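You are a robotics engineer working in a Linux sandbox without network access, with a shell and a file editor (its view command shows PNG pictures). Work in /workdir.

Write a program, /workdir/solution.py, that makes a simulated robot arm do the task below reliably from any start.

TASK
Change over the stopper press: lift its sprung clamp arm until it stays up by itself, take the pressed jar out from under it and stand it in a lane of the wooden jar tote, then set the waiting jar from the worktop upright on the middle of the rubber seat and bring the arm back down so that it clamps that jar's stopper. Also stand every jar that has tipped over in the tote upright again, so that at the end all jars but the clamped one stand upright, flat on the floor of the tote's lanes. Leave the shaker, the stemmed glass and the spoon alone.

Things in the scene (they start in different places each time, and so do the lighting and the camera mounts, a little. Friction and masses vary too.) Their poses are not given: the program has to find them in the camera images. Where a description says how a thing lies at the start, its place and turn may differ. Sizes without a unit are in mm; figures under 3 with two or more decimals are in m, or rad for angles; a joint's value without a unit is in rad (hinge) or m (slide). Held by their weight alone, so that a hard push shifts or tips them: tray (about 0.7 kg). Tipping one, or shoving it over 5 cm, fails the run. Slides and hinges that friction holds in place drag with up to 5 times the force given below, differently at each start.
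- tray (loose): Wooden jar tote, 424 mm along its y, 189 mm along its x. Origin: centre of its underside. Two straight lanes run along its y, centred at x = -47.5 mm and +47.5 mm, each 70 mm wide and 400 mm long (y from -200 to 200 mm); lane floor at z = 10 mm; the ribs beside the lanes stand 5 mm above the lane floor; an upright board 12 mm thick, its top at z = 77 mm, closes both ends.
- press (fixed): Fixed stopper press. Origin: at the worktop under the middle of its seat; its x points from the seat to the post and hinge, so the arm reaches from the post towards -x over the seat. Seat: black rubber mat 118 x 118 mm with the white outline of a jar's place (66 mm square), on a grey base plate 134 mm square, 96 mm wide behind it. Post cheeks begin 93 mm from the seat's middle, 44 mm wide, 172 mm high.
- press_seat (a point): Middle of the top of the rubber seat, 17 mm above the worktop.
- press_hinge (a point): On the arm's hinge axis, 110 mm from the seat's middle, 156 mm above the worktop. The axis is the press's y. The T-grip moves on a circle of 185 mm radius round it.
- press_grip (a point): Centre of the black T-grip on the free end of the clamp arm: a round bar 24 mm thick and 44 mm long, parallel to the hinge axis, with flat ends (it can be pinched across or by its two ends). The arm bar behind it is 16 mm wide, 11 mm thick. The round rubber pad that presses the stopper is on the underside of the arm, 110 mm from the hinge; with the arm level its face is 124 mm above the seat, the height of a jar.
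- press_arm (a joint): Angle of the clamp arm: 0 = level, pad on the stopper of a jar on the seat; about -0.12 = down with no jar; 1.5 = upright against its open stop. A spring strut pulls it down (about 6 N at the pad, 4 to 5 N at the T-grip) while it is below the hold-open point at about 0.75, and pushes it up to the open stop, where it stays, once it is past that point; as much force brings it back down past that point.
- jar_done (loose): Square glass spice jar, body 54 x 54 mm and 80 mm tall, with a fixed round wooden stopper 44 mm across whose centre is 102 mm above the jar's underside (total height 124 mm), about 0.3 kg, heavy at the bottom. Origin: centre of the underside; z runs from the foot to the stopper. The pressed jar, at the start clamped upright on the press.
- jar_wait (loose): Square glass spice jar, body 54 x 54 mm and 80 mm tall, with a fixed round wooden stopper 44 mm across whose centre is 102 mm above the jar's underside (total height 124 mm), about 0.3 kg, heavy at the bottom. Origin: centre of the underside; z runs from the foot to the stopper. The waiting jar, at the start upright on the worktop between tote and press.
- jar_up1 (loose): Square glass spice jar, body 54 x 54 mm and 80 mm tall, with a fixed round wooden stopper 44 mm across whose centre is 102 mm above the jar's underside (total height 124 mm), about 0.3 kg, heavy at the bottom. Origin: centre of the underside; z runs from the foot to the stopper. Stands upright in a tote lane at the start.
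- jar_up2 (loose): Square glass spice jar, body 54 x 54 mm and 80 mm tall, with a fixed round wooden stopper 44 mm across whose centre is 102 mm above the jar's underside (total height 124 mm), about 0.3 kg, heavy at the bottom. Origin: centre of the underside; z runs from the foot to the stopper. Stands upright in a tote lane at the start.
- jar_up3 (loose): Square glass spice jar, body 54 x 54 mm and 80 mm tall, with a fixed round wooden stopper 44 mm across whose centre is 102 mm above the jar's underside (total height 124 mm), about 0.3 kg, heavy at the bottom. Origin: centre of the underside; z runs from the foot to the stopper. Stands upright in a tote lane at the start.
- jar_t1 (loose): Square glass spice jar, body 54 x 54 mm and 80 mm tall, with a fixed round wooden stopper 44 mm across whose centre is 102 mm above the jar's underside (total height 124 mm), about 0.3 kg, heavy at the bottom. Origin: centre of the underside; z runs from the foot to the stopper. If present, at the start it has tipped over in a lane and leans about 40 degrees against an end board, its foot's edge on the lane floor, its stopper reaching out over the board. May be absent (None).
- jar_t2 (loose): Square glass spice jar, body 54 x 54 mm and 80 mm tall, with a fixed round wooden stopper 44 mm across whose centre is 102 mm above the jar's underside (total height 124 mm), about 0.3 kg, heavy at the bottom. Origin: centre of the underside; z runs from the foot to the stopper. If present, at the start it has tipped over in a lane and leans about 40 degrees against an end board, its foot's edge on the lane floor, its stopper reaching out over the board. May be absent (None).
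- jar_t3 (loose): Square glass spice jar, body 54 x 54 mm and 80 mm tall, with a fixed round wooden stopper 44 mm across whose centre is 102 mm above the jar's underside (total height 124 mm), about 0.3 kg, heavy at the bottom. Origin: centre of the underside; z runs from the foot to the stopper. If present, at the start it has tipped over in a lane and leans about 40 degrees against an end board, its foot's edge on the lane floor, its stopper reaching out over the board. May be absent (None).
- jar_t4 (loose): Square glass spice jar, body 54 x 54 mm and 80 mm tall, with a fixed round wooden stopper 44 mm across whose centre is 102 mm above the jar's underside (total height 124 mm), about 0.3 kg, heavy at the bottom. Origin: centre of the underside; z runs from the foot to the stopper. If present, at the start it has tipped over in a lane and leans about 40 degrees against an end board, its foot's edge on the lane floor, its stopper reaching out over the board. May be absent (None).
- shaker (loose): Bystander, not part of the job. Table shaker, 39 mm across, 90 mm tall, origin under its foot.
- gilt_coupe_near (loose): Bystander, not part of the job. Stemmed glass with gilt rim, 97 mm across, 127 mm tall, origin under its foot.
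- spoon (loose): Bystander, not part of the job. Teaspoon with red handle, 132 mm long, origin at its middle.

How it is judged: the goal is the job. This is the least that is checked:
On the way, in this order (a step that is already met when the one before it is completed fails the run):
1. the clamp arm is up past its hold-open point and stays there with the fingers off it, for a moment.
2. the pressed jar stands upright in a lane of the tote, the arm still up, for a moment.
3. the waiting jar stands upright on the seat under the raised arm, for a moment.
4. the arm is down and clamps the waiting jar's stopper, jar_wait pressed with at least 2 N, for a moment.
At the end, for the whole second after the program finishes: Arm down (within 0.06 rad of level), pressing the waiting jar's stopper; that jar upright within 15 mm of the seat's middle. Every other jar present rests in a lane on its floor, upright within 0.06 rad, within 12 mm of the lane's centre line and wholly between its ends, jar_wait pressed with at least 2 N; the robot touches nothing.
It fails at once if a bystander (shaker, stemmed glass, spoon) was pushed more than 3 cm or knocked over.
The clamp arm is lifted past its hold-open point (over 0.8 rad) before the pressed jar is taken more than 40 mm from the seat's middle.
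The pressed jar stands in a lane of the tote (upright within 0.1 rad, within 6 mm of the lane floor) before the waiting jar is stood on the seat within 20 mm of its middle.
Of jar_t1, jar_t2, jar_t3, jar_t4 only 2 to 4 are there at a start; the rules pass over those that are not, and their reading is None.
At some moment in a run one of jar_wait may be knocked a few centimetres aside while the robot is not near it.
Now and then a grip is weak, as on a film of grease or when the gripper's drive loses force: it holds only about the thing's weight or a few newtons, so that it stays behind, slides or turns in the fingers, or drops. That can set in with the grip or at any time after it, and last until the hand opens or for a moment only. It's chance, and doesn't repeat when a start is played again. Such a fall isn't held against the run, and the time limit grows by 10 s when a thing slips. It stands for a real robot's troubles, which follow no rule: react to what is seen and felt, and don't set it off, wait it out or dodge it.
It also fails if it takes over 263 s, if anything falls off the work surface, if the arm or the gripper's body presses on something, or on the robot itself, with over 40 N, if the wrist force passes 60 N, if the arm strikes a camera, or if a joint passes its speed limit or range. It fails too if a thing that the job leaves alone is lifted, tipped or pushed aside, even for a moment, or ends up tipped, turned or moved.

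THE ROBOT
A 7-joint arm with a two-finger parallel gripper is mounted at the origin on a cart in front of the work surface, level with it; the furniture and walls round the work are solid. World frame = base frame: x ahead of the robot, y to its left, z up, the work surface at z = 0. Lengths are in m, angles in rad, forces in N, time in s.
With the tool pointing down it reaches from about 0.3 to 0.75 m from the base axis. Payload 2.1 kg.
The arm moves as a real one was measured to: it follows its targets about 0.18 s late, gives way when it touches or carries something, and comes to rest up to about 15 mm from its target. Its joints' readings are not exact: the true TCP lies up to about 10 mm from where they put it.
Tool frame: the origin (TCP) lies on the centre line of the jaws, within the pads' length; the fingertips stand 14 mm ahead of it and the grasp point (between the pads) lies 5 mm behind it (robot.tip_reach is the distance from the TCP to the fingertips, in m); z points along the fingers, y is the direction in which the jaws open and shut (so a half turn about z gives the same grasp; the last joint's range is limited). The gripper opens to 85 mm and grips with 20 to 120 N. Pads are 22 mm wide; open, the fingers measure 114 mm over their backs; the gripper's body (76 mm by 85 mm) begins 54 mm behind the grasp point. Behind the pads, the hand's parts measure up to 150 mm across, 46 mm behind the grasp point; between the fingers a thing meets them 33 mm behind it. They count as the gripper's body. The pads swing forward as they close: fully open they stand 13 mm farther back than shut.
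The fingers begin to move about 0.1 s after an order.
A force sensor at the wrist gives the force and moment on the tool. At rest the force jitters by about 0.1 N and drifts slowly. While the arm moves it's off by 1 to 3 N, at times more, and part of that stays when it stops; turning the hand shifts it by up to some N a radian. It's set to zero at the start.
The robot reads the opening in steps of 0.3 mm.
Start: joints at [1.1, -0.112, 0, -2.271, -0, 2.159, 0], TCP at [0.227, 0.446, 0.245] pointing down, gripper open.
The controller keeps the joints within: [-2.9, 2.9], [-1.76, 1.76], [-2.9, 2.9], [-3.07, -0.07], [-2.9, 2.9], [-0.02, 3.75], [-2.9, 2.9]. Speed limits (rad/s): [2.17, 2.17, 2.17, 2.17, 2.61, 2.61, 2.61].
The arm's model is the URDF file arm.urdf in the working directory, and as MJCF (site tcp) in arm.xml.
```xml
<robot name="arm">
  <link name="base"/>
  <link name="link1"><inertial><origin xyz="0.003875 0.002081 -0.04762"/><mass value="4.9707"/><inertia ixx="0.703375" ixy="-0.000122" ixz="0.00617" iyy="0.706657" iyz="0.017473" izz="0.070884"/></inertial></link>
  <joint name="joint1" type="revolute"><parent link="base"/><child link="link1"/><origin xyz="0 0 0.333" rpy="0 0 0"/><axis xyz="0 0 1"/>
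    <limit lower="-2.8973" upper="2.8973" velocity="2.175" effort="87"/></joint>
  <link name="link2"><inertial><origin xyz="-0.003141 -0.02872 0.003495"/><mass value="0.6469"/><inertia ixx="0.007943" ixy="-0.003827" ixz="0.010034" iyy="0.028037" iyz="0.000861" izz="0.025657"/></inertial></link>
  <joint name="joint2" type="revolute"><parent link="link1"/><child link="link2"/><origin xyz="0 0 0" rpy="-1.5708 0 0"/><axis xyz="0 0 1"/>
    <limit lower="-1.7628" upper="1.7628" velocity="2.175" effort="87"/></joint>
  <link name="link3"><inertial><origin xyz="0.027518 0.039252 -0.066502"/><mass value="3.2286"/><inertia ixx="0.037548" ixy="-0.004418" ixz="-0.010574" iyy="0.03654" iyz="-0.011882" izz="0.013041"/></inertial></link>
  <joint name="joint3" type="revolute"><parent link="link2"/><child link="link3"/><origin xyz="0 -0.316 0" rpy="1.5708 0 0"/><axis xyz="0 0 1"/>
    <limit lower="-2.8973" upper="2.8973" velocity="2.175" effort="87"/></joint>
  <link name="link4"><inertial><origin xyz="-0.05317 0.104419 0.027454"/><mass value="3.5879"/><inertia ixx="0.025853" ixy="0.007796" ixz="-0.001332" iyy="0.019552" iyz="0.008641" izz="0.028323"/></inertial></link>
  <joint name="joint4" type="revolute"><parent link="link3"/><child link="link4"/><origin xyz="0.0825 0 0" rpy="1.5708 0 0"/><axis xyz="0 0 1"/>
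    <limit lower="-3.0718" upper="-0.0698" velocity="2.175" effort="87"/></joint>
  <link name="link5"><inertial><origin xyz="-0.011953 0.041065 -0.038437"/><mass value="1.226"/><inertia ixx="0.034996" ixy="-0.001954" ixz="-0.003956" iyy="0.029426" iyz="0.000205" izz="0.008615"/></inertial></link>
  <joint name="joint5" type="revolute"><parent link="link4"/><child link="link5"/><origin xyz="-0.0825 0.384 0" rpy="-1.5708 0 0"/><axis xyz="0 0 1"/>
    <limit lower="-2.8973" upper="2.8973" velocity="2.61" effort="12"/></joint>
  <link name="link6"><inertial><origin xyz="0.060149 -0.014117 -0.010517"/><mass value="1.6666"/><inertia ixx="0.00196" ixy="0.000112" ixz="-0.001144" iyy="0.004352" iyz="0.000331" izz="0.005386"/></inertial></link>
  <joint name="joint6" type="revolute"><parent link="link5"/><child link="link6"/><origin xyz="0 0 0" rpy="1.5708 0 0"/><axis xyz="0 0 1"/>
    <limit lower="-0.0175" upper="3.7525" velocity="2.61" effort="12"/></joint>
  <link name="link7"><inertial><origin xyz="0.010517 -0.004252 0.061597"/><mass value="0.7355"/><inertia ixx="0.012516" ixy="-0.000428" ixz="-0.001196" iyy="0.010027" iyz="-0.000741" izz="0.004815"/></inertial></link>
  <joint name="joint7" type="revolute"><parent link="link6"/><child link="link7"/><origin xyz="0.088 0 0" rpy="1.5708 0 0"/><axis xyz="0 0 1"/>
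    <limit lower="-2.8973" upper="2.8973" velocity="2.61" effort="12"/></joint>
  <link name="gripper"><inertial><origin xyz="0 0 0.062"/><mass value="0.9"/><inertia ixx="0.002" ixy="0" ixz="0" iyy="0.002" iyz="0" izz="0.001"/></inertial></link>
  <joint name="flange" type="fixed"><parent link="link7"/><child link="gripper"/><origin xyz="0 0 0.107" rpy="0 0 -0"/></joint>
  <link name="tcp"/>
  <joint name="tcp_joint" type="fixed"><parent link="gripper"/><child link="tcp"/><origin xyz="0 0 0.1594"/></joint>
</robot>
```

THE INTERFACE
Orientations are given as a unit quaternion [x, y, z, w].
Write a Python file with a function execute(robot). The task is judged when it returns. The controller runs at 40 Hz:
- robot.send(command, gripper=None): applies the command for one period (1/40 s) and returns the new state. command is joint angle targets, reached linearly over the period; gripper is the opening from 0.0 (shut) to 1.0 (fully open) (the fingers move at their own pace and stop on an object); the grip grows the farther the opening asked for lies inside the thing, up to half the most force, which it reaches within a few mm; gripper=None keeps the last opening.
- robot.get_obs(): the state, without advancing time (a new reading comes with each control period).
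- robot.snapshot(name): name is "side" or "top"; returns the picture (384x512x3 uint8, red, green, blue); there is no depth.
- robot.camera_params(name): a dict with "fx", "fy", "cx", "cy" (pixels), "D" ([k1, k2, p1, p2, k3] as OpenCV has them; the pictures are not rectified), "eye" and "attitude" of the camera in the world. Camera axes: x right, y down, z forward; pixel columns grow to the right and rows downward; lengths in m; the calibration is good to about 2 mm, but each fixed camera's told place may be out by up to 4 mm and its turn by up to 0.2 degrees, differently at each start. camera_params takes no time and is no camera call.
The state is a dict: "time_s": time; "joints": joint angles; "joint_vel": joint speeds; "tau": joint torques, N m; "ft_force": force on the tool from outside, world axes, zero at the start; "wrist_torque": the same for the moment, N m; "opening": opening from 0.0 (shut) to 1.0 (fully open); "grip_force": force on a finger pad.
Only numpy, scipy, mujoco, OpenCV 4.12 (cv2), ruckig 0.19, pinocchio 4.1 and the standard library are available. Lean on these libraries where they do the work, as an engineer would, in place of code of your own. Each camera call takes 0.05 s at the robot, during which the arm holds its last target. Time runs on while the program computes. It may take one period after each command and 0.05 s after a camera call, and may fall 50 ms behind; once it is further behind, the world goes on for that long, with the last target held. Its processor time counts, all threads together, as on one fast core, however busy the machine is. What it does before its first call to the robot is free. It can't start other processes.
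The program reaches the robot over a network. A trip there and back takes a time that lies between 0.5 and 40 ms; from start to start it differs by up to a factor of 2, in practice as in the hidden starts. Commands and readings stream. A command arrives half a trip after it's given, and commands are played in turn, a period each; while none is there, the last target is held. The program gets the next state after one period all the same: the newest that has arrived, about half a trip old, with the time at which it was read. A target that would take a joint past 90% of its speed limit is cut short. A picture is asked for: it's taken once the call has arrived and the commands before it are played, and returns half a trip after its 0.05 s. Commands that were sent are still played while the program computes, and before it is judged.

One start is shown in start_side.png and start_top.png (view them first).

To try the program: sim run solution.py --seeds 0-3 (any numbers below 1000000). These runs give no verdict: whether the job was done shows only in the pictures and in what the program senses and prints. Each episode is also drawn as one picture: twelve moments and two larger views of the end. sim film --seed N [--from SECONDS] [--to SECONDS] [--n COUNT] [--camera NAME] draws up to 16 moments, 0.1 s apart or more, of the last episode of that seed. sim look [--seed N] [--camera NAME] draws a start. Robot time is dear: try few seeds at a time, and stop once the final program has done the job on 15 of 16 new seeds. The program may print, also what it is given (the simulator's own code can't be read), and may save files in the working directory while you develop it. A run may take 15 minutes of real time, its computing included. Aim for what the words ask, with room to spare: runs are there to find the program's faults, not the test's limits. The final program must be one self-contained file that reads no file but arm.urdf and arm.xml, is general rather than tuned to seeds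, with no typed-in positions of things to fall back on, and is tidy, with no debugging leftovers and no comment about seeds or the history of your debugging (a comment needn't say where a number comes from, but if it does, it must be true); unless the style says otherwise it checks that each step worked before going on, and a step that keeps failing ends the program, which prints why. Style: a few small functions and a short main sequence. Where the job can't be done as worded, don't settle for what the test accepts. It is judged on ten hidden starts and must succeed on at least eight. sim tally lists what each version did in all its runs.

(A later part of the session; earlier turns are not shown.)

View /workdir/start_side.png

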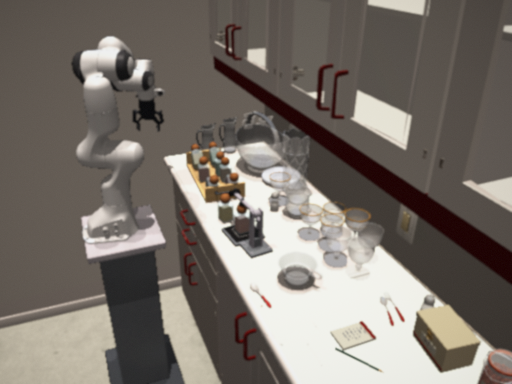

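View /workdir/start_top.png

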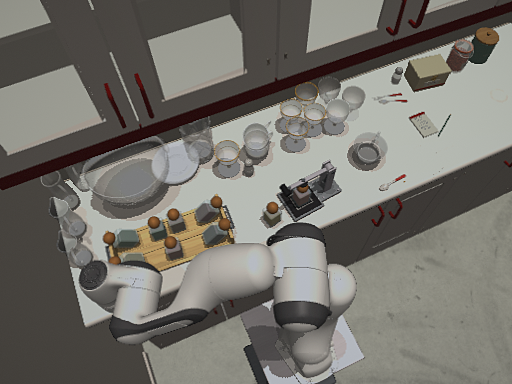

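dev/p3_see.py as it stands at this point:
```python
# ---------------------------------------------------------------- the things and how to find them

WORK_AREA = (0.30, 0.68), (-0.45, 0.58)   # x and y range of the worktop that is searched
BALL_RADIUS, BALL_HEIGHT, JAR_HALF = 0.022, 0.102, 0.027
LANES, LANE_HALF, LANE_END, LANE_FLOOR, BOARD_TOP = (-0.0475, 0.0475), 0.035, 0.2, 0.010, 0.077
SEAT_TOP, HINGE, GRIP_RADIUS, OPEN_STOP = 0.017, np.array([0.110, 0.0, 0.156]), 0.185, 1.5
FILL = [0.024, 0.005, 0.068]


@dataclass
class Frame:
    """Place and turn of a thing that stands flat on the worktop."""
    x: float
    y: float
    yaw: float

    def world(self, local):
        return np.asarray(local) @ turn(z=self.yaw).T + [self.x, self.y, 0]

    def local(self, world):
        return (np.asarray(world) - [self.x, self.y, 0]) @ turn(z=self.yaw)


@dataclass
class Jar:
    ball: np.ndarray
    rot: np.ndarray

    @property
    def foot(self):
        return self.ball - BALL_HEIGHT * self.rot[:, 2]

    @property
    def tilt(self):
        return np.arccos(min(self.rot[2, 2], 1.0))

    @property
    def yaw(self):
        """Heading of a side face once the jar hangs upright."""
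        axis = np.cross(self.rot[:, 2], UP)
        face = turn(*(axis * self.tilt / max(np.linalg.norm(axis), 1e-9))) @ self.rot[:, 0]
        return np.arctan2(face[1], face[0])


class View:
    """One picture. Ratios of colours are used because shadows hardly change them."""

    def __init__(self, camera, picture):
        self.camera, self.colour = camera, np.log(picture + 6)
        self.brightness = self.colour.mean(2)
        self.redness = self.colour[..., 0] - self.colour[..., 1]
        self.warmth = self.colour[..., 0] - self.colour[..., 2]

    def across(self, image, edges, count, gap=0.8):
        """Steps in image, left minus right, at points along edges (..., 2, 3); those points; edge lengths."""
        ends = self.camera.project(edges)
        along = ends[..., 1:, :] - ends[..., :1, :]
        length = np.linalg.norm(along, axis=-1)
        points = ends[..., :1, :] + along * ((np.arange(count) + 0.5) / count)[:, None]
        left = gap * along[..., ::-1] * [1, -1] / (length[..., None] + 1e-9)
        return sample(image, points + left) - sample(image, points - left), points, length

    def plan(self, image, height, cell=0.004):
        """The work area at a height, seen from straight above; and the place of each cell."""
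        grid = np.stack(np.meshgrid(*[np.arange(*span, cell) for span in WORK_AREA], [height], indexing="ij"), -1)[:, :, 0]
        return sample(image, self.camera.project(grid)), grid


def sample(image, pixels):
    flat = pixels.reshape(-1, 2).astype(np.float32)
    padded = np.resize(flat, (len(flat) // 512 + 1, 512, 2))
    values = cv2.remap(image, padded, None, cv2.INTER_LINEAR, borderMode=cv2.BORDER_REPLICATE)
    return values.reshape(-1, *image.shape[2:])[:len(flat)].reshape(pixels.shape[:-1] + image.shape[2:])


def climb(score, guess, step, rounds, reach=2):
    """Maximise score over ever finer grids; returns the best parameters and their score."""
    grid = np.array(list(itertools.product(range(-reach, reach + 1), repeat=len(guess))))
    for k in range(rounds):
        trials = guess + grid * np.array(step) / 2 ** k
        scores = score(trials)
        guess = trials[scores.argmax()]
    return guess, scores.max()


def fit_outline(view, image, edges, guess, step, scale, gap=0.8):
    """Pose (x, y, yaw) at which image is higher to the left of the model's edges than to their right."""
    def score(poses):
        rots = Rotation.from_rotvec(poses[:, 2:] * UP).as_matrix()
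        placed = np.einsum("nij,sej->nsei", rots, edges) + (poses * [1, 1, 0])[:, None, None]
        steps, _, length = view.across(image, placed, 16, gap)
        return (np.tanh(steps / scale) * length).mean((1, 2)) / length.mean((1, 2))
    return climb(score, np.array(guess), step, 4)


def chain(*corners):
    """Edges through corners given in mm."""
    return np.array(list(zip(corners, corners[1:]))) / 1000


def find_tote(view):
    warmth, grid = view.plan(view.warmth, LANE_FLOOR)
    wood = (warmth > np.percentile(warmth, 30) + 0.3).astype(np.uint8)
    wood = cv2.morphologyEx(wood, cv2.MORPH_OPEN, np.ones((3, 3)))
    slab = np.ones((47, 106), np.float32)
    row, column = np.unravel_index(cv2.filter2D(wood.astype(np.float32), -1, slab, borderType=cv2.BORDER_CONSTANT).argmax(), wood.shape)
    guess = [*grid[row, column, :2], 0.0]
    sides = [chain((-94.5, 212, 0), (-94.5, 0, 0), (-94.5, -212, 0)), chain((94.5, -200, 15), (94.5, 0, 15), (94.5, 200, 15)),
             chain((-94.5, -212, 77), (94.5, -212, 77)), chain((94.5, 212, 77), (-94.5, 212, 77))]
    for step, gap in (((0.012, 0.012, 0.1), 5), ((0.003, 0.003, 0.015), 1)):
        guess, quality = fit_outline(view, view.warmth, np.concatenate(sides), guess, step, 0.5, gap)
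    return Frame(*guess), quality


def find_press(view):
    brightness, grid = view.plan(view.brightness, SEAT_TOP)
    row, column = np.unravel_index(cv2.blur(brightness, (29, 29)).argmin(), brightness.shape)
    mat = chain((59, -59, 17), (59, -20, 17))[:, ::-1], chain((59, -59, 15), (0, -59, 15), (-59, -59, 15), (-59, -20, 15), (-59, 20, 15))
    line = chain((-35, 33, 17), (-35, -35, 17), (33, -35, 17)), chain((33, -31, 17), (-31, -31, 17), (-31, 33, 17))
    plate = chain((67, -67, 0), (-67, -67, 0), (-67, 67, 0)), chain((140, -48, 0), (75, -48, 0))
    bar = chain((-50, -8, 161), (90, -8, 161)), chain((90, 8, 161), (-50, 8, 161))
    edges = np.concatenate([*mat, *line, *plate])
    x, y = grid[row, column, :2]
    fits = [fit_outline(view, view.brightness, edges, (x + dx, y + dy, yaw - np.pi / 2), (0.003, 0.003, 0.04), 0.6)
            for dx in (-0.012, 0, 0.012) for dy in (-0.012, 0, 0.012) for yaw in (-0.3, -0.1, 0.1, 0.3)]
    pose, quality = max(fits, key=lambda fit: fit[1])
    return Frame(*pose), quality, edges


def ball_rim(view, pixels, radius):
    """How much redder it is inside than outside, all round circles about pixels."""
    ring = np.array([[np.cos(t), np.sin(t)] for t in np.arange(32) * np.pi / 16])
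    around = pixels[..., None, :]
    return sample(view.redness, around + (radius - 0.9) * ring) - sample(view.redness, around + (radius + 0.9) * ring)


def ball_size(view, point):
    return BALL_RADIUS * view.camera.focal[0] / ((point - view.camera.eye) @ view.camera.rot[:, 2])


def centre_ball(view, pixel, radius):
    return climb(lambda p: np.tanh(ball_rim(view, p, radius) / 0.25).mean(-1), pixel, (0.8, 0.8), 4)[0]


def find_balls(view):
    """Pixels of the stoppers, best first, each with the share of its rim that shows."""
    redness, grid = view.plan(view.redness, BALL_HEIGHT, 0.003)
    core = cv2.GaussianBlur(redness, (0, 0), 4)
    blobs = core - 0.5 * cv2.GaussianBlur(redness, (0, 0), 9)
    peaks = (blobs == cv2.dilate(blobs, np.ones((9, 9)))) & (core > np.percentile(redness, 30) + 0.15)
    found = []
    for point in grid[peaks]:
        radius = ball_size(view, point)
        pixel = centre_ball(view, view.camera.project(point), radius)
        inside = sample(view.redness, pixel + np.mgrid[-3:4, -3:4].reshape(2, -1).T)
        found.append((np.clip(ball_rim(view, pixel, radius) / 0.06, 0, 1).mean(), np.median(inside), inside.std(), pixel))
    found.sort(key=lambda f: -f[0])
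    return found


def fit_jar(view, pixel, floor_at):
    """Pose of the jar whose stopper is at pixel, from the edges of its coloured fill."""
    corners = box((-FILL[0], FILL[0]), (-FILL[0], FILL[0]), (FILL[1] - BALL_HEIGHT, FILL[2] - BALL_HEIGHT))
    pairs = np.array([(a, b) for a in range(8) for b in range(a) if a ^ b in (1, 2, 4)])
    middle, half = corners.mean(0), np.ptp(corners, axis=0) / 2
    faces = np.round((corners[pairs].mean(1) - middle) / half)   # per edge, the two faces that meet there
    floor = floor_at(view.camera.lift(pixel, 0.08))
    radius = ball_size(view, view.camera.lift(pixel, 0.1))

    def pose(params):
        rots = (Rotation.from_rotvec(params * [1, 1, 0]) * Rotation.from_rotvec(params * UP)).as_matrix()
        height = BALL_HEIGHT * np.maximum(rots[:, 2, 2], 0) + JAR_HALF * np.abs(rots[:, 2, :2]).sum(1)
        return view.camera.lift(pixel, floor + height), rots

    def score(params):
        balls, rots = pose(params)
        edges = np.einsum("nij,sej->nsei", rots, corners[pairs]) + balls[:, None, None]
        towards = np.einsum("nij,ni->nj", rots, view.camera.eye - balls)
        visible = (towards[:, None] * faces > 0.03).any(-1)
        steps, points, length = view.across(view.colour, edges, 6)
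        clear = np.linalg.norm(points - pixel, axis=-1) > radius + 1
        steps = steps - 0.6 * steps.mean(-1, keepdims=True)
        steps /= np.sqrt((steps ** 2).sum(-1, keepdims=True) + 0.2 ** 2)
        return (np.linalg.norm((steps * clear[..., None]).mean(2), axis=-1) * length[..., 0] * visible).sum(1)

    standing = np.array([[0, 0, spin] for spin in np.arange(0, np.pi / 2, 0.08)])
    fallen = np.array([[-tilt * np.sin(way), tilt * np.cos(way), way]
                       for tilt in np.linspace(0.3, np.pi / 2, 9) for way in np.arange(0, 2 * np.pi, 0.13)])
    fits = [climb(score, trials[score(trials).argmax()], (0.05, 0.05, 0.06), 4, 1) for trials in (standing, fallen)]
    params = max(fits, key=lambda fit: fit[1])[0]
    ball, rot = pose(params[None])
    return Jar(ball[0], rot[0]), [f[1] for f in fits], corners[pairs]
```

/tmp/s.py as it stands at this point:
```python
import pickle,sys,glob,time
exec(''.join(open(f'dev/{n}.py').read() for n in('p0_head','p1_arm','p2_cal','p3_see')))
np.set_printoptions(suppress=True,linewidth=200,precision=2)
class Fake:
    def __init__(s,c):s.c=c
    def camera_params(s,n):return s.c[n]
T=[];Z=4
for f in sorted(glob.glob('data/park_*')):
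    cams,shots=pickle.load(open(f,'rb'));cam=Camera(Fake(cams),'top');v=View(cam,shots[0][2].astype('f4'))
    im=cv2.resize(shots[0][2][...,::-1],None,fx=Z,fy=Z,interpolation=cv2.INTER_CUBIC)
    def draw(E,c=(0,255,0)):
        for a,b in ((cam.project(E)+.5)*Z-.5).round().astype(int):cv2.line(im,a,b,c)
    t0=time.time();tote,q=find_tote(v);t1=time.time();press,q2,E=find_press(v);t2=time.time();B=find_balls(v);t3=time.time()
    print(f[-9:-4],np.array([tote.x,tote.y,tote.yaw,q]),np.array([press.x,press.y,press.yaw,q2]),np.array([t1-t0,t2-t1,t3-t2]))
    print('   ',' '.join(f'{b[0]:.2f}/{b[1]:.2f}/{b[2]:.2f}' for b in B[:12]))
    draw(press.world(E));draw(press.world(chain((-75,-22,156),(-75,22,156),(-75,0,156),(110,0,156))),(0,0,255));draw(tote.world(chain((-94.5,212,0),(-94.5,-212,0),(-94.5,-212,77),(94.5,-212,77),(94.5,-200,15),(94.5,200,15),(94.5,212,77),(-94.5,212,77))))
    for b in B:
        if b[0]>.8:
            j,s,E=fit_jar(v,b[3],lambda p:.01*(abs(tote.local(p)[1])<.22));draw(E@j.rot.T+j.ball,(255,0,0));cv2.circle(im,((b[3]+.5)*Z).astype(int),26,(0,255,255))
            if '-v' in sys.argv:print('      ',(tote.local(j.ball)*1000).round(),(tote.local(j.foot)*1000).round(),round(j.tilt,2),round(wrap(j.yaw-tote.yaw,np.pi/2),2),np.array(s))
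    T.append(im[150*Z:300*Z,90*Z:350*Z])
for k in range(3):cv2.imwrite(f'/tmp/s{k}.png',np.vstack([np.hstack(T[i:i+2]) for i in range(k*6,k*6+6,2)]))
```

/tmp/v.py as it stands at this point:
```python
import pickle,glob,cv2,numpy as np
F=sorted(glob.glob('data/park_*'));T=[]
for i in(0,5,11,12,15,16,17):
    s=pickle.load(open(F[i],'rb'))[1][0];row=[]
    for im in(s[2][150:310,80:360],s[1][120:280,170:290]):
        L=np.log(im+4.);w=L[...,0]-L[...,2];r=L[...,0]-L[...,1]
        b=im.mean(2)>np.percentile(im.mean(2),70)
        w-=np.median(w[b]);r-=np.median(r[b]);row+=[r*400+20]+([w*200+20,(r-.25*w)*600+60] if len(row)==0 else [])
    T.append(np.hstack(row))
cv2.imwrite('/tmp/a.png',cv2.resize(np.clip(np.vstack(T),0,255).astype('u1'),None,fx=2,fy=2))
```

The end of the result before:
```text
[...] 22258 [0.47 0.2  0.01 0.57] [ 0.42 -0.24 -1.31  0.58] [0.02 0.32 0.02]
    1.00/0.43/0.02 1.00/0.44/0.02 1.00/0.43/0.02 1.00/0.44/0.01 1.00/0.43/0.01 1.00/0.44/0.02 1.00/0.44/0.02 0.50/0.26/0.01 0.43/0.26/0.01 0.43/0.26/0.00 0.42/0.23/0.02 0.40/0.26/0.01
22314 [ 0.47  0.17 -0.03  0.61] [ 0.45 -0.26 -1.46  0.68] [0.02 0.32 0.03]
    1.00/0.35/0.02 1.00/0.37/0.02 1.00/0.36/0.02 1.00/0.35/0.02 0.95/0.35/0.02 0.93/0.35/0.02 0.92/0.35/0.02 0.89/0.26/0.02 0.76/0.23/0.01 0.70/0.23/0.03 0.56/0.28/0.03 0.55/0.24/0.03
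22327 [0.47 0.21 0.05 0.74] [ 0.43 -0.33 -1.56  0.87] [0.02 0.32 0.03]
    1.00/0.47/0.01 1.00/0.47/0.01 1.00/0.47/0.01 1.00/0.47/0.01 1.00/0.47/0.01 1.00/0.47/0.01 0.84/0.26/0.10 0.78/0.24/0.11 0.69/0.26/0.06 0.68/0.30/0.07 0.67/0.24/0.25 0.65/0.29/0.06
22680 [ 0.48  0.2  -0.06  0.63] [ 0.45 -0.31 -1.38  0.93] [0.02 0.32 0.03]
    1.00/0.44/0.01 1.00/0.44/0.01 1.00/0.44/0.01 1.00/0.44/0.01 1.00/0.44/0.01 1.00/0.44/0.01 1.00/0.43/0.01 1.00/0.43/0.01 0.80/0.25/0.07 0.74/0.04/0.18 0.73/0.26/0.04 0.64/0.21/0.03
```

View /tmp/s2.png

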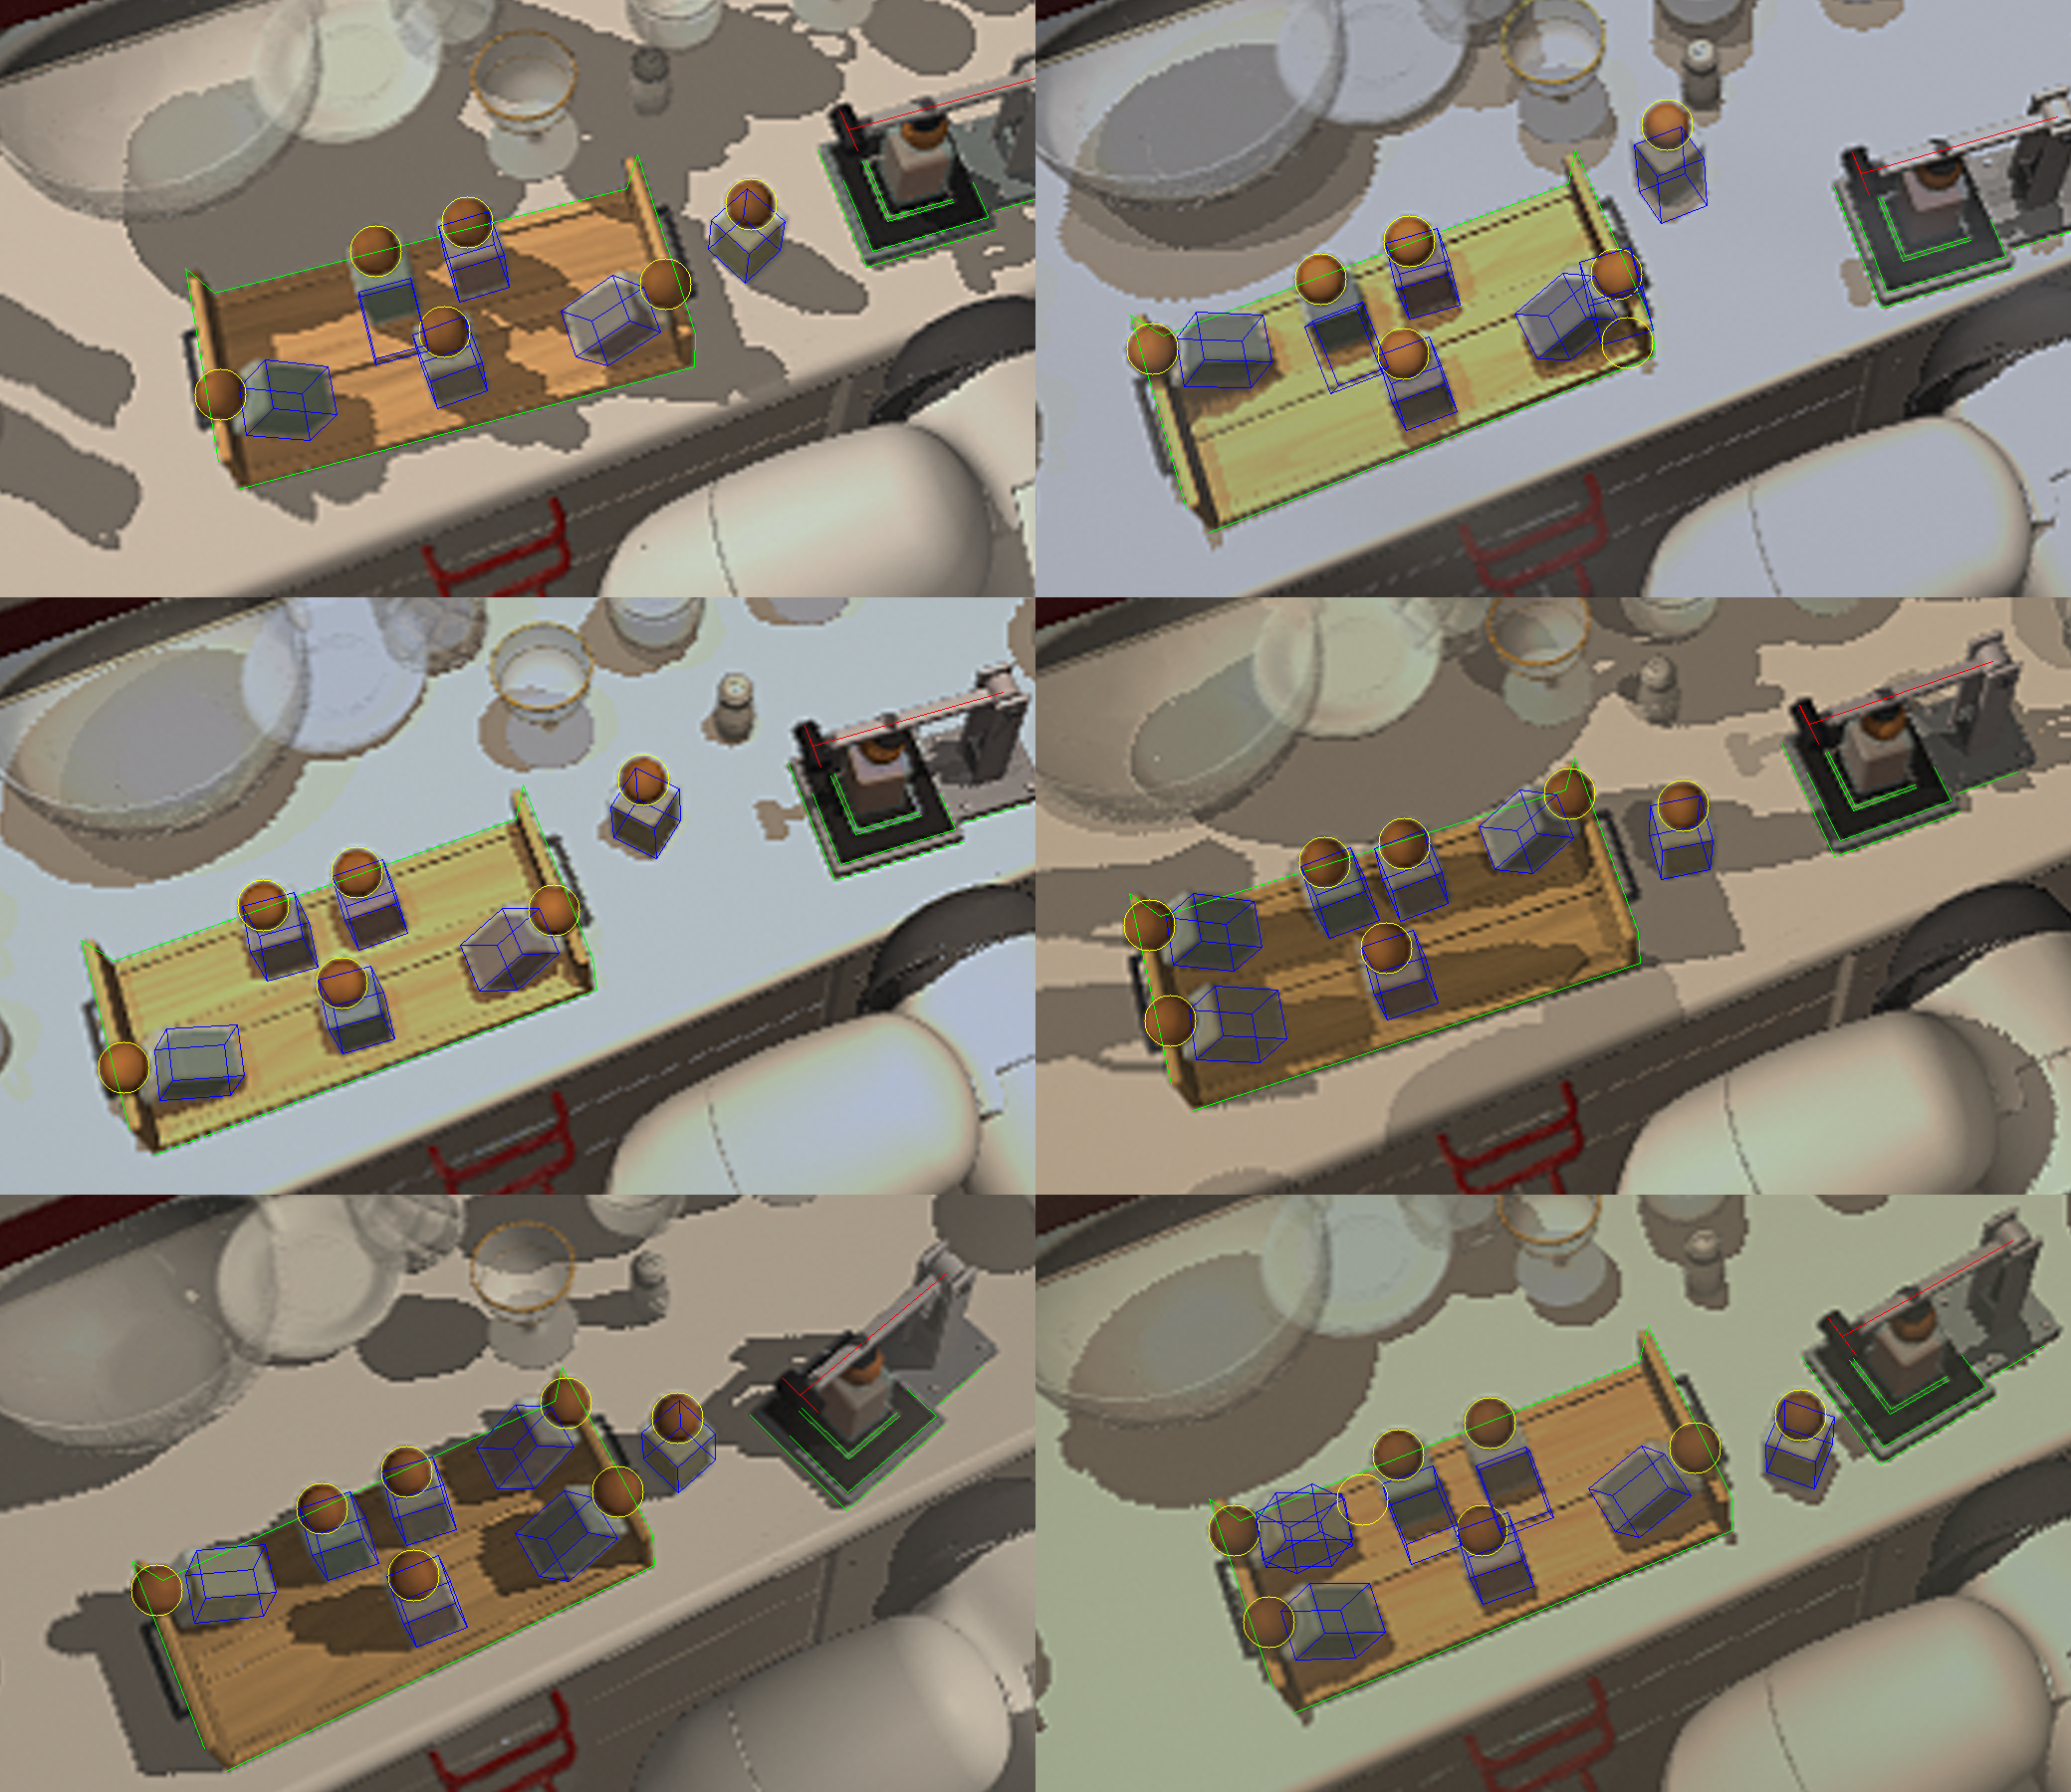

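```bash
cd /workdir; python - <<'E'
s=open('dev/p3_see.py').read()
a=s.index("def find_balls")
s=s[:a]+'''def find_balls(view):
    """Pixels of the stoppers that show most of their rim, the clearest first."""
    redness, grid = view.plan(view.redness, BALL_HEIGHT, 0.003)
    core = cv2.GaussianBlur(redness, (0, 0), 4)
    blobs = core - 0.5 * cv2.GaussianBlur(redness, (0, 0), 9)
    peaks = (blobs == cv2.dilate(blobs, np.ones((9, 9)))) & (core > np.percentile(redness, 30) + 0.15)
    found = []
    for point in grid[peaks]:
        radius = ball_size(view, point)
        pixel = centre_ball(view, view.camera.project(point), radius)
        inside = np.median(sample(view.redness, pixel + np.mgrid[-3:4, -3:4].reshape(2, -1).T))
        found.append((np.clip(ball_rim(view, pixel, radius) / 0.06, 0, 1).mean(), inside, pixel))
    found.sort(key=lambda f: -f[0])
    shade = np.median([inside for _, inside, _ in found[:5]])
    pixels = []
    for rim, inside, pixel in found:
        if rim > 0.62 and abs(inside - shade) < 0.055 and all(np.linalg.norm(pixel - p) > 6 for p in pixels):
            pixels.append(pixel)
    return pixels


def bare_ground(view, tote):
    """1 where the picture shows the tote's wood or the lit worktop, 0 elsewhere."""
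    wood = np.median(sample(view.warmth, view.camera.project(tote.world(box(np.linspace(-0.08, 0.08, 9), np.linspace(-0.18, 0.18, 19), [LANE_FLOOR])))))
    colours = view.plan(view.colour, 0.0)[0].reshape(-1, 3)
    worktop = np.median(colours[colours.sum(1) > np.percentile(colours.sum(1), 60)], axis=0)
    plain = worktop[0] - worktop[2]
    wooden = np.clip(((view.warmth - plain) / (wood - plain) - 0.6) / 0.25, 0, 1)
    return np.maximum(wooden, np.clip(2 - np.abs(view.colour - worktop).max(2) / 0.06, 0, 1)).astype(np.float32)


def fit_jar(view, ground, pixel, floor):
    """Pose of the jar whose stopper is at pixel, from the edges and faces of its coloured fill."""
    half, middle = np.array([FILL[0], FILL[0], FILL[1]]), UP * (FILL[2] - BALL_HEIGHT)
    signs = box((-1, 1), (-1, 1), (-1, 1))
    edges = np.array([(a, b) for a, b in itertools.combinations(signs, 2) if a @ b == 1])
    faces = np.r_[np.eye(3), -np.eye(3)]
    spots = np.array([face + np.roll(box([0], *[(-0.7, 0, 0.7)] * 2), np.abs(face).argmax(), 1) for face in faces])
    radius = ball_size(view, view.camera.lift(pixel, 0.1))

    def pose(params):
        rots = (Rotation.from_rotvec(params * [1, 1, 0]) * Rotation.from_rotvec(params * UP)).as_matrix()
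        height = BALL_HEIGHT * np.maximum(rots[:, 2, 2], 0) + JAR_HALF * np.abs(rots[:, 2, :2]).sum(1)
        return view.camera.lift(pixel, floor + height), rots

    def score(params):
        balls, rots = pose(params)

        def place(points):
            return (middle + half * points) @ rots.transpose(0, 2, 1)[:, None] + balls[:, None, None]

        def uncovered(pixels):
            return np.linalg.norm(pixels - pixel, axis=-1) > radius + 1

        towards = np.einsum("nij,ni->nj", rots, view.camera.eye - balls)
        facing = (towards[:, None] * edges.mean(1) > 0.03).any(-1)
        steps, points, length = view.across(view.colour, place(edges), 6)
        steps -= PAR[0] * steps.mean(-1, keepdims=True)
        steps *= uncovered(points)[..., None] / np.sqrt((steps ** 2).sum(-1, keepdims=True) + PAR[1] ** 2)
        sharp = (np.linalg.norm(steps.mean(2), axis=-1) * length[..., 0] * facing).sum(1)
        points = view.camera.project(place(spots))
        bare = ((sample(ground, points) * uncovered(points)).mean(-1) * np.maximum(towards @ faces.T, 0)).sum(1)
        return sharp - PAR[2] * bare

    standing = np.array([[0, 0, spin] for spin in np.arange(0, np.pi / 2, 0.08)])
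    fallen = np.array([[-tilt * np.sin(way), tilt * np.cos(way), way]
                       for tilt in np.linspace(0.3, np.pi / 2, 11) for way in np.arange(0, 2 * np.pi, 0.1)])
    fits = [climb(score, trials[score(trials).argmax()], (0.05, 0.05, 0.06), 4, 1) for trials in (standing, fallen)]
    params = max(fits, key=lambda fit: fit[1])[0]
    ball, rot = pose(params[None])
    return Jar(ball[0], rot[0]), [f[1] for f in fits], middle+half*edges

PAR=[.6,.2,60]
'''
s=s.replace("FILL = [0.024, 0.005, 0.068]","FILL = [0.024, 0.0315, 0.0365]")
open('dev/p3_see.py','w').write(s)
E
cat > /tmp/j.py <<'E'
import pickle,sys,glob,time
from multiprocessing import Pool
exec(''.join(open(f'dev/{n}.py').read() for n in('p0_head','p1_arm','p2_cal','p3_see')))
cv2.setNumThreads(0)
np.set_printoptions(suppress=True,linewidth=200,precision=3)
class Fake:
    def __init__(s,c):s.c=c
    def camera_params(s,n):return s.c[n]
S=[]
for f in sorted(glob.glob('data/park_*')):
    cams,shots=pickle.load(open(f,'rb'));cam=Camera(Fake(cams),'top');v=View(cam,shots[0][2].astype('f4'))
    tote=find_tote(v)[0];S.append((v,tote,bare_ground(v,tote),find_balls(v)))
print([len(s[3]) for s in S])
def run(a):
    FILL[:]=a[:3];PAR[:]=a[3:];U=[];L=[];W=[];tot=0
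    for v,tote,g,B in S:
        for b in B:
            l=tote.local(v.camera.lift(b,.11));j,s,_=fit_jar(v,g,b,.01*(abs(l[1])<.22));tot+=max(s)
            r=[*(turn(z=-tote.yaw)@j.rot[:,2])[:2],wrap(j.yaw-tote.yaw,np.pi/2),s[0]-s[1],*tote.local(j.ball)*1000]
            (U if abs(l[1])<.15 else L if abs(l[1])<.22 else W).append(r)
    U,L,W=map(np.array,(U,L,W));L[:,1]=abs(L[:,1]);L[:,5]=abs(L[:,5])
    lane=lambda X:X[:,4]-47.5*np.sign(X[:,4])
    return f'{a} tot {tot:.0f}\n U {U[:,:3].mean(0)} {U[:,:3].std(0)} minmargin {U[:,3].min():.1f} lane {lane(U).mean():.1f} {lane(U).std():.1f} W {W[:,:2].mean(0)} {W[:,:2].std(0)} {W[:,3].min():.1f}\n L {L[:,[0,1,2,5,6]].mean(0)} {L[:,[0,1,2,5,6]].std(0)} {L[:,3].max():.1f} lane {lane(L).mean():.1f} {lane(L).std():.1f}'
cf=eval(sys.argv[1])
for r in Pool(4).map(run,cf):print(r)
E
time OMP_NUM_THREADS=1 python /tmp/j.py "[(w,(t-b)/2,(t+b)/2,.6,.2,60) for w in(.0225,.024,.0255) for b in(.002,.006) for t in(.06,.066,.072)]"
```

```text
[6, 8, 8, 6, 6, 6, 8, 7, 8, 6, 6, 7, 6, 6, 6, 7, 7, 7, 6, 8]
(0.0225, 0.028999999999999998, 0.031, 0.6, 0.2, 60) tot 6924
 U [ 0.006  0.012 -0.006] [0.052 0.027 0.075] minmargin -11.0 lane -1.5 2.0 W [-0.036  0.001] [0.112 0.036] -8.9
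 L [  0.043   0.733  -0.014 196.517  99.163] [0.028 0.048 0.066 3.296 6.608] -25.9 lane -0.1 2.9
(0.0225, 0.032, 0.034, 0.6, 0.2, 60) tot 7378
 U [ 0.024  0.01  -0.012] [0.055 0.027 0.087] minmargin -6.3 lane -1.7 2.0 W [ 0.022 -0.02 ] [0.079 0.033] -0.1
 L [  0.068   0.755  -0.006 196.921  96.655] [0.031 0.066 0.08  3.206 7.467] -22.6 lane 1.0 3.5
(0.0225, 0.034999999999999996, 0.037, 0.6, 0.2, 60) tot 7375
 U [ 0.03   0.009 -0.024] [0.058 0.027 0.105] minmargin -3.5 lane -1.7 2.0 W [ 0.044 -0.026] [0.144 0.056] -12.2
 L [  0.056   0.726  -0.02  196.644  98.975] [0.051 0.064 0.076 3.105 8.717] -27.3 lane 0.1 4.2
(0.0225, 0.027, 0.033, 0.6, 0.2, 60) tot 6705
 U [ 0.022  0.01  -0.013] [0.055 0.028 0.079] minmargin -14.1 lane -1.7 2.0 W [-0.041  0.004] [0.125 0.046] -15.3
 L [  0.07    0.771  -0.013 196.969  95.854] [0.02  0.044 0.091 3.295 5.345] -22.9 lane 1.4 2.5
(0.0225, 0.030000000000000002, 0.036000000000000004, 0.6, 0.2, 60) tot 7417
 U [ 0.043  0.012 -0.022] [0.058 0.028 0.08 ] minmargin -8.0 lane -1.9 2.0 W [ 0.033 -0.022] [0.084 0.039] -4.3
 L [  0.107   0.805  -0.028 197.656  91.617] [0.028 0.053 0.109 3.274 6.185] -27.5 lane 3.3 2.9
(0.0225, 0.032999999999999995, 0.039, 0.6, 0.2, 60) tot 7310
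 U [ 0.05   0.01  -0.029] [0.062 0.028 0.101] minmargin -3.9 lane -2.0 2.0 W [ 0.053 -0.031] [0.136 0.059] -11.3
 L [  0.121   0.795  -0.024 197.824  90.803] [ 0.061  0.078  0.109  3.365 12.919] -25.8 lane 3.8 6.1
(0.024, 0.028999999999999998, 0.031, 0.6, 0.2, 60) tot 7177
 U [-0.016  0.    -0.001] [0.05  0.018 0.069] minmargin -9.2 lane -1.3 2.0 W [-0.043  0.017] [0.094 0.032] -12.2
 L [  0.033   0.728  -0.015 196.428  99.818] [0.018 0.039 0.064 3.066 3.146] -23.9 lane -0.4 2.1
(0.024, 0.032, 0.034, 0.6, 0.2, 60) tot 7640
 U [0.009 0.002 0.003] [0.04  0.018 0.055] minmargin -1.5 lane -1.3 2.0 W [-0.006  0.003] [0.069 0.039] -1.3
 L [  0.041   0.732  -0.014 196.614  98.779] [0.041 0.061 0.072 2.928 6.187] -24.3 lane 0.1 3.3
(0.024, 0.034999999999999996, 0.037, 0.6, 0.2, 60) tot 8216
 U [0.021 0.002 0.007] [0.01  0.017 0.073] minmargin 0.9 lane -1.4 1.9 W [ 0.044 -0.025] [0.07 0.04] -9.0
 L [  0.021   0.707  -0.022 196.301 101.044] [0.044 0.053 0.058 2.771 6.21 ] -28.6 lane -0.9 3.4
(0.024, 0.027, 0.033, 0.6, 0.2, 60) tot 7043
 U [ 0.002  0.002 -0.001] [0.055 0.019 0.067] minmargin -12.4 lane -1.4 2.0 W [-0.059  0.021] [0.123 0.045] -15.4
 L [  0.066   0.768  -0.009 196.948  96.036] [0.017 0.04  0.089 3.142 3.847] -21.8 lane 1.3 2.2
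(0.024, 0.030000000000000002, 0.036000000000000004, 0.6, 0.2, 60) tot 7685
 U [0.025 0.003 0.002] [0.042 0.019 0.059] minmargin -3.2 lane -1.5 2.0 W [ 0.005 -0.002] [0.071 0.039] -3.3
 L [  0.105   0.811  -0.029 197.847  90.549] [0.033 0.056 0.121 3.223 6.617] -26.8 lane 3.8 3.2
(0.024, 0.032999999999999995, 0.039, 0.6, 0.2, 60) tot 8050
 U [0.037 0.003 0.005] [0.044 0.017 0.064] minmargin -0.2 lane -1.6 1.9 W [ 0.065 -0.033] [0.075 0.038] -7.5
 L [  0.065   0.76   -0.02  197.016  96.261] [0.044 0.056 0.078 3.384 7.311] -31.7 lane 1.3 3.6
(0.0255, 0.028999999999999998, 0.031, 0.6, 0.2, 60) tot 7089
 U [-0.036 -0.007  0.004] [0.063 0.015 0.059] minmargin -12.8 lane -1.5 2.1 W [-0.055  0.013] [0.114 0.044] -10.3
 L [  0.019   0.724  -0.017 196.342 100.384] [0.023 0.043 0.072 3.053 3.649] -24.0 lane -0.6 2.2
(0.0255, 0.032, 0.034, 0.6, 0.2, 60) tot 7700
 U [-0.021 -0.004  0.005] [0.04  0.012 0.049] minmargin -6.2 lane -1.3 2.0 W [-0.024  0.004] [0.091 0.04 ] -0.6
 L [  0.004   0.708  -0.016 196.321 101.062] [0.057 0.075 0.085 3.257 8.654] -23.1 lane -0.9 4.1
(0.0255, 0.034999999999999996, 0.037, 0.6, 0.2, 60) tot 8751
 U [-0.007 -0.004  0.007] [0.04  0.012 0.051] minmargin -2.2 lane -1.2 2.0 W [ 0.01  -0.017] [0.048 0.034] -3.7
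 L [  0.004   0.706  -0.027 196.313 101.14 ] [0.052 0.065 0.082 3.514 8.991] -27.0 lane -1.0 4.4
(0.0255, 0.027, 0.033, 0.6, 0.2, 60) tot 7104
 U [-0.02  -0.006  0.007] [0.076 0.014 0.066] minmargin -15.7 lane -1.4 2.1 W [-0.084  0.021] [0.155 0.063] -13.9
 L [  0.054   0.768  -0.012 196.944  96.264] [0.018 0.041 0.104 3.119 3.948] -25.2 lane 1.2 2.1
(0.0255, 0.030000000000000002, 0.036000000000000004, 0.6, 0.2, 60) tot 7597
 U [-0.004 -0.003  0.001] [0.043 0.011 0.055] minmargin -7.8 lane -1.2 1.9 W [-0.023  0.004] [0.072 0.035] -3.0
 L [  0.082   0.799  -0.025 197.68   91.831] [0.049 0.066 0.124 3.212 7.969] -25.8 lane 3.3 3.7
(0.0255, 0.032999999999999995, 0.039, 0.6, 0.2, 60) tot 8540
 U [ 0.011 -0.003  0.01 ] [0.042 0.013 0.053] minmargin -3.9 lane -1.3 1.9 W [ 0.037 -0.021] [0.077 0.032] -2.4
 L [  0.033   0.741  -0.016 196.642  98.408] [0.042 0.056 0.091 3.196 7.355] -22.9 lane 0.3 3.3

real	0m29.292s
user	1m21.013s
sys	0m0.383s
```

```bash
cd /workdir; OMP_NUM_THREADS=1 python /tmp/j.py "[(w,(t-b)/2,(t+b)/2,.6,.2,60) for w in(.0255,.027) for b in(0,.002) for t in(.074,.077,.080)]"
```

```text
[6, 8, 8, 6, 6, 6, 8, 7, 8, 6, 6, 7, 6, 6, 6, 7, 7, 7, 6, 8]
(0.0255, 0.037, 0.037, 0.6, 0.2, 60) tot 8940
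 U [-0.013 -0.003  0.003] [0.039 0.012 0.047] minmargin -0.8 lane -1.2 2.0 W [ 0.005 -0.01 ] [0.057 0.027] -2.5
 L [ -0.018   0.68   -0.01  195.756 104.104] [0.013 0.034 0.043 3.086 2.329] -29.7 lane -2.4 2.1
(0.0255, 0.0385, 0.0385, 0.6, 0.2, 60) tot 8740
 U [-0.01  -0.004  0.007] [0.04  0.013 0.053] minmargin -2.6 lane -1.2 2.0 W [ 0.016 -0.015] [0.069 0.035] -5.0
 L [ -0.007   0.69   -0.012 195.916 102.858] [0.025 0.047 0.043 3.092 3.865] -22.6 lane -1.8 2.5
(0.0255, 0.04, 0.04, 0.6, 0.2, 60) tot 8641
 U [-0.005 -0.006  0.012] [0.011 0.013 0.054] minmargin 0.2 lane -1.2 2.0 W [ 0.018 -0.016] [0.068 0.031] -6.4
 L [ -0.007   0.689  -0.013 195.853 103.416] [0.029 0.043 0.061 3.139 3.653] -21.1 lane -2.0 2.4
(0.0255, 0.036, 0.038, 0.6, 0.2, 60) tot 8901
 U [-0.004 -0.003  0.007] [0.04  0.012 0.049] minmargin -1.3 lane -1.2 2.0 W [ 0.026 -0.022] [0.067 0.031] -4.6
 L [ -0.      0.701  -0.014 196.086 102.188] [0.033 0.044 0.064 3.225 4.823] -26.3 lane -1.5 2.8
(0.0255, 0.0375, 0.0395, 0.6, 0.2, 60) tot 8754
 U [-0.002 -0.004  0.013] [0.04  0.012 0.056] minmargin -1.2 lane -1.2 1.9 W [ 0.026 -0.019] [0.072 0.036] -7.2
 L [  0.007   0.71   -0.016 196.164 101.428] [0.018 0.041 0.052 3.074 3.16 ] -21.9 lane -1.1 2.3
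(0.0255, 0.039, 0.041, 0.6, 0.2, 60) tot 8636
 U [-0.    -0.006  0.011] [0.041 0.012 0.056] minmargin -0.0 lane -1.2 2.0 W [ 0.026 -0.02 ] [0.069 0.033] -7.2
 L [  0.01    0.712  -0.02  196.142 101.559] [0.027 0.042 0.073 3.168 3.625] -21.5 lane -1.2 2.3
(0.027, 0.037, 0.037, 0.6, 0.2, 60) tot 8838
 U [-0.034 -0.011  0.012] [0.037 0.016 0.053] minmargin -0.7 lane -1.5 2.0 W [-0.021  0.002] [0.058 0.029] -1.5
 L [ -0.034   0.67   -0.008 195.578 105.382] [0.017 0.037 0.063 3.06  2.511] -30.4 lane -3.0 2.1
(0.027, 0.0385, 0.0385, 0.6, 0.2, 60) tot 8810
 U [-0.03  -0.01   0.012] [0.035 0.016 0.05 ] minmargin -2.2 lane -1.4 2.0 W [-0.015 -0.003] [0.056 0.028] -2.5
 L [ -0.036   0.665  -0.006 195.533 105.576] [0.028 0.047 0.063 3.23  3.743] -24.4 lane -3.0 2.4
(0.027, 0.04, 0.04, 0.6, 0.2, 60) tot 8611
 U [-0.028 -0.009  0.01 ] [0.036 0.015 0.05 ] minmargin -5.4 lane -1.4 2.0 W [-0.017  0.   ] [0.057 0.031] -0.7
 L [ -0.019   0.688  -0.01  195.857 103.775] [0.035 0.055 0.075 3.159 4.665] -13.4 lane -2.2 2.7
(0.027, 0.036, 0.038, 0.6, 0.2, 60) tot 8833
 U [-0.025 -0.011  0.014] [0.038 0.015 0.051] minmargin -0.9 lane -1.4 2.0 W [-0.025 -0.002] [0.025 0.028] 2.0
 L [ -0.013   0.695  -0.017 196.016 102.901] [0.049 0.056 0.086 3.37  7.036] -20.4 lane -1.8 3.6
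(0.027, 0.0375, 0.0395, 0.6, 0.2, 60) tot 8801
 U [-0.022 -0.009  0.011] [0.036 0.015 0.054] minmargin -2.5 lane -1.4 2.0 W [-0.002 -0.013] [0.072 0.039] -2.0
 L [ -0.021   0.68   -0.018 195.796 103.859] [0.041 0.095 0.105 3.06  4.3  ] -18.6 lane -2.2 2.5
(0.027, 0.039, 0.041, 0.6, 0.2, 60) tot 8641
 U [-0.018 -0.009  0.01 ] [0.037 0.015 0.053] minmargin -5.5 lane -1.3 2.0 W [-0.007 -0.003] [0.059 0.033] -0.8
 L [ -0.009   0.703  -0.013 196.027 102.678] [0.032 0.052 0.085 3.171 4.495] -15.8 lane -1.7 2.6
```

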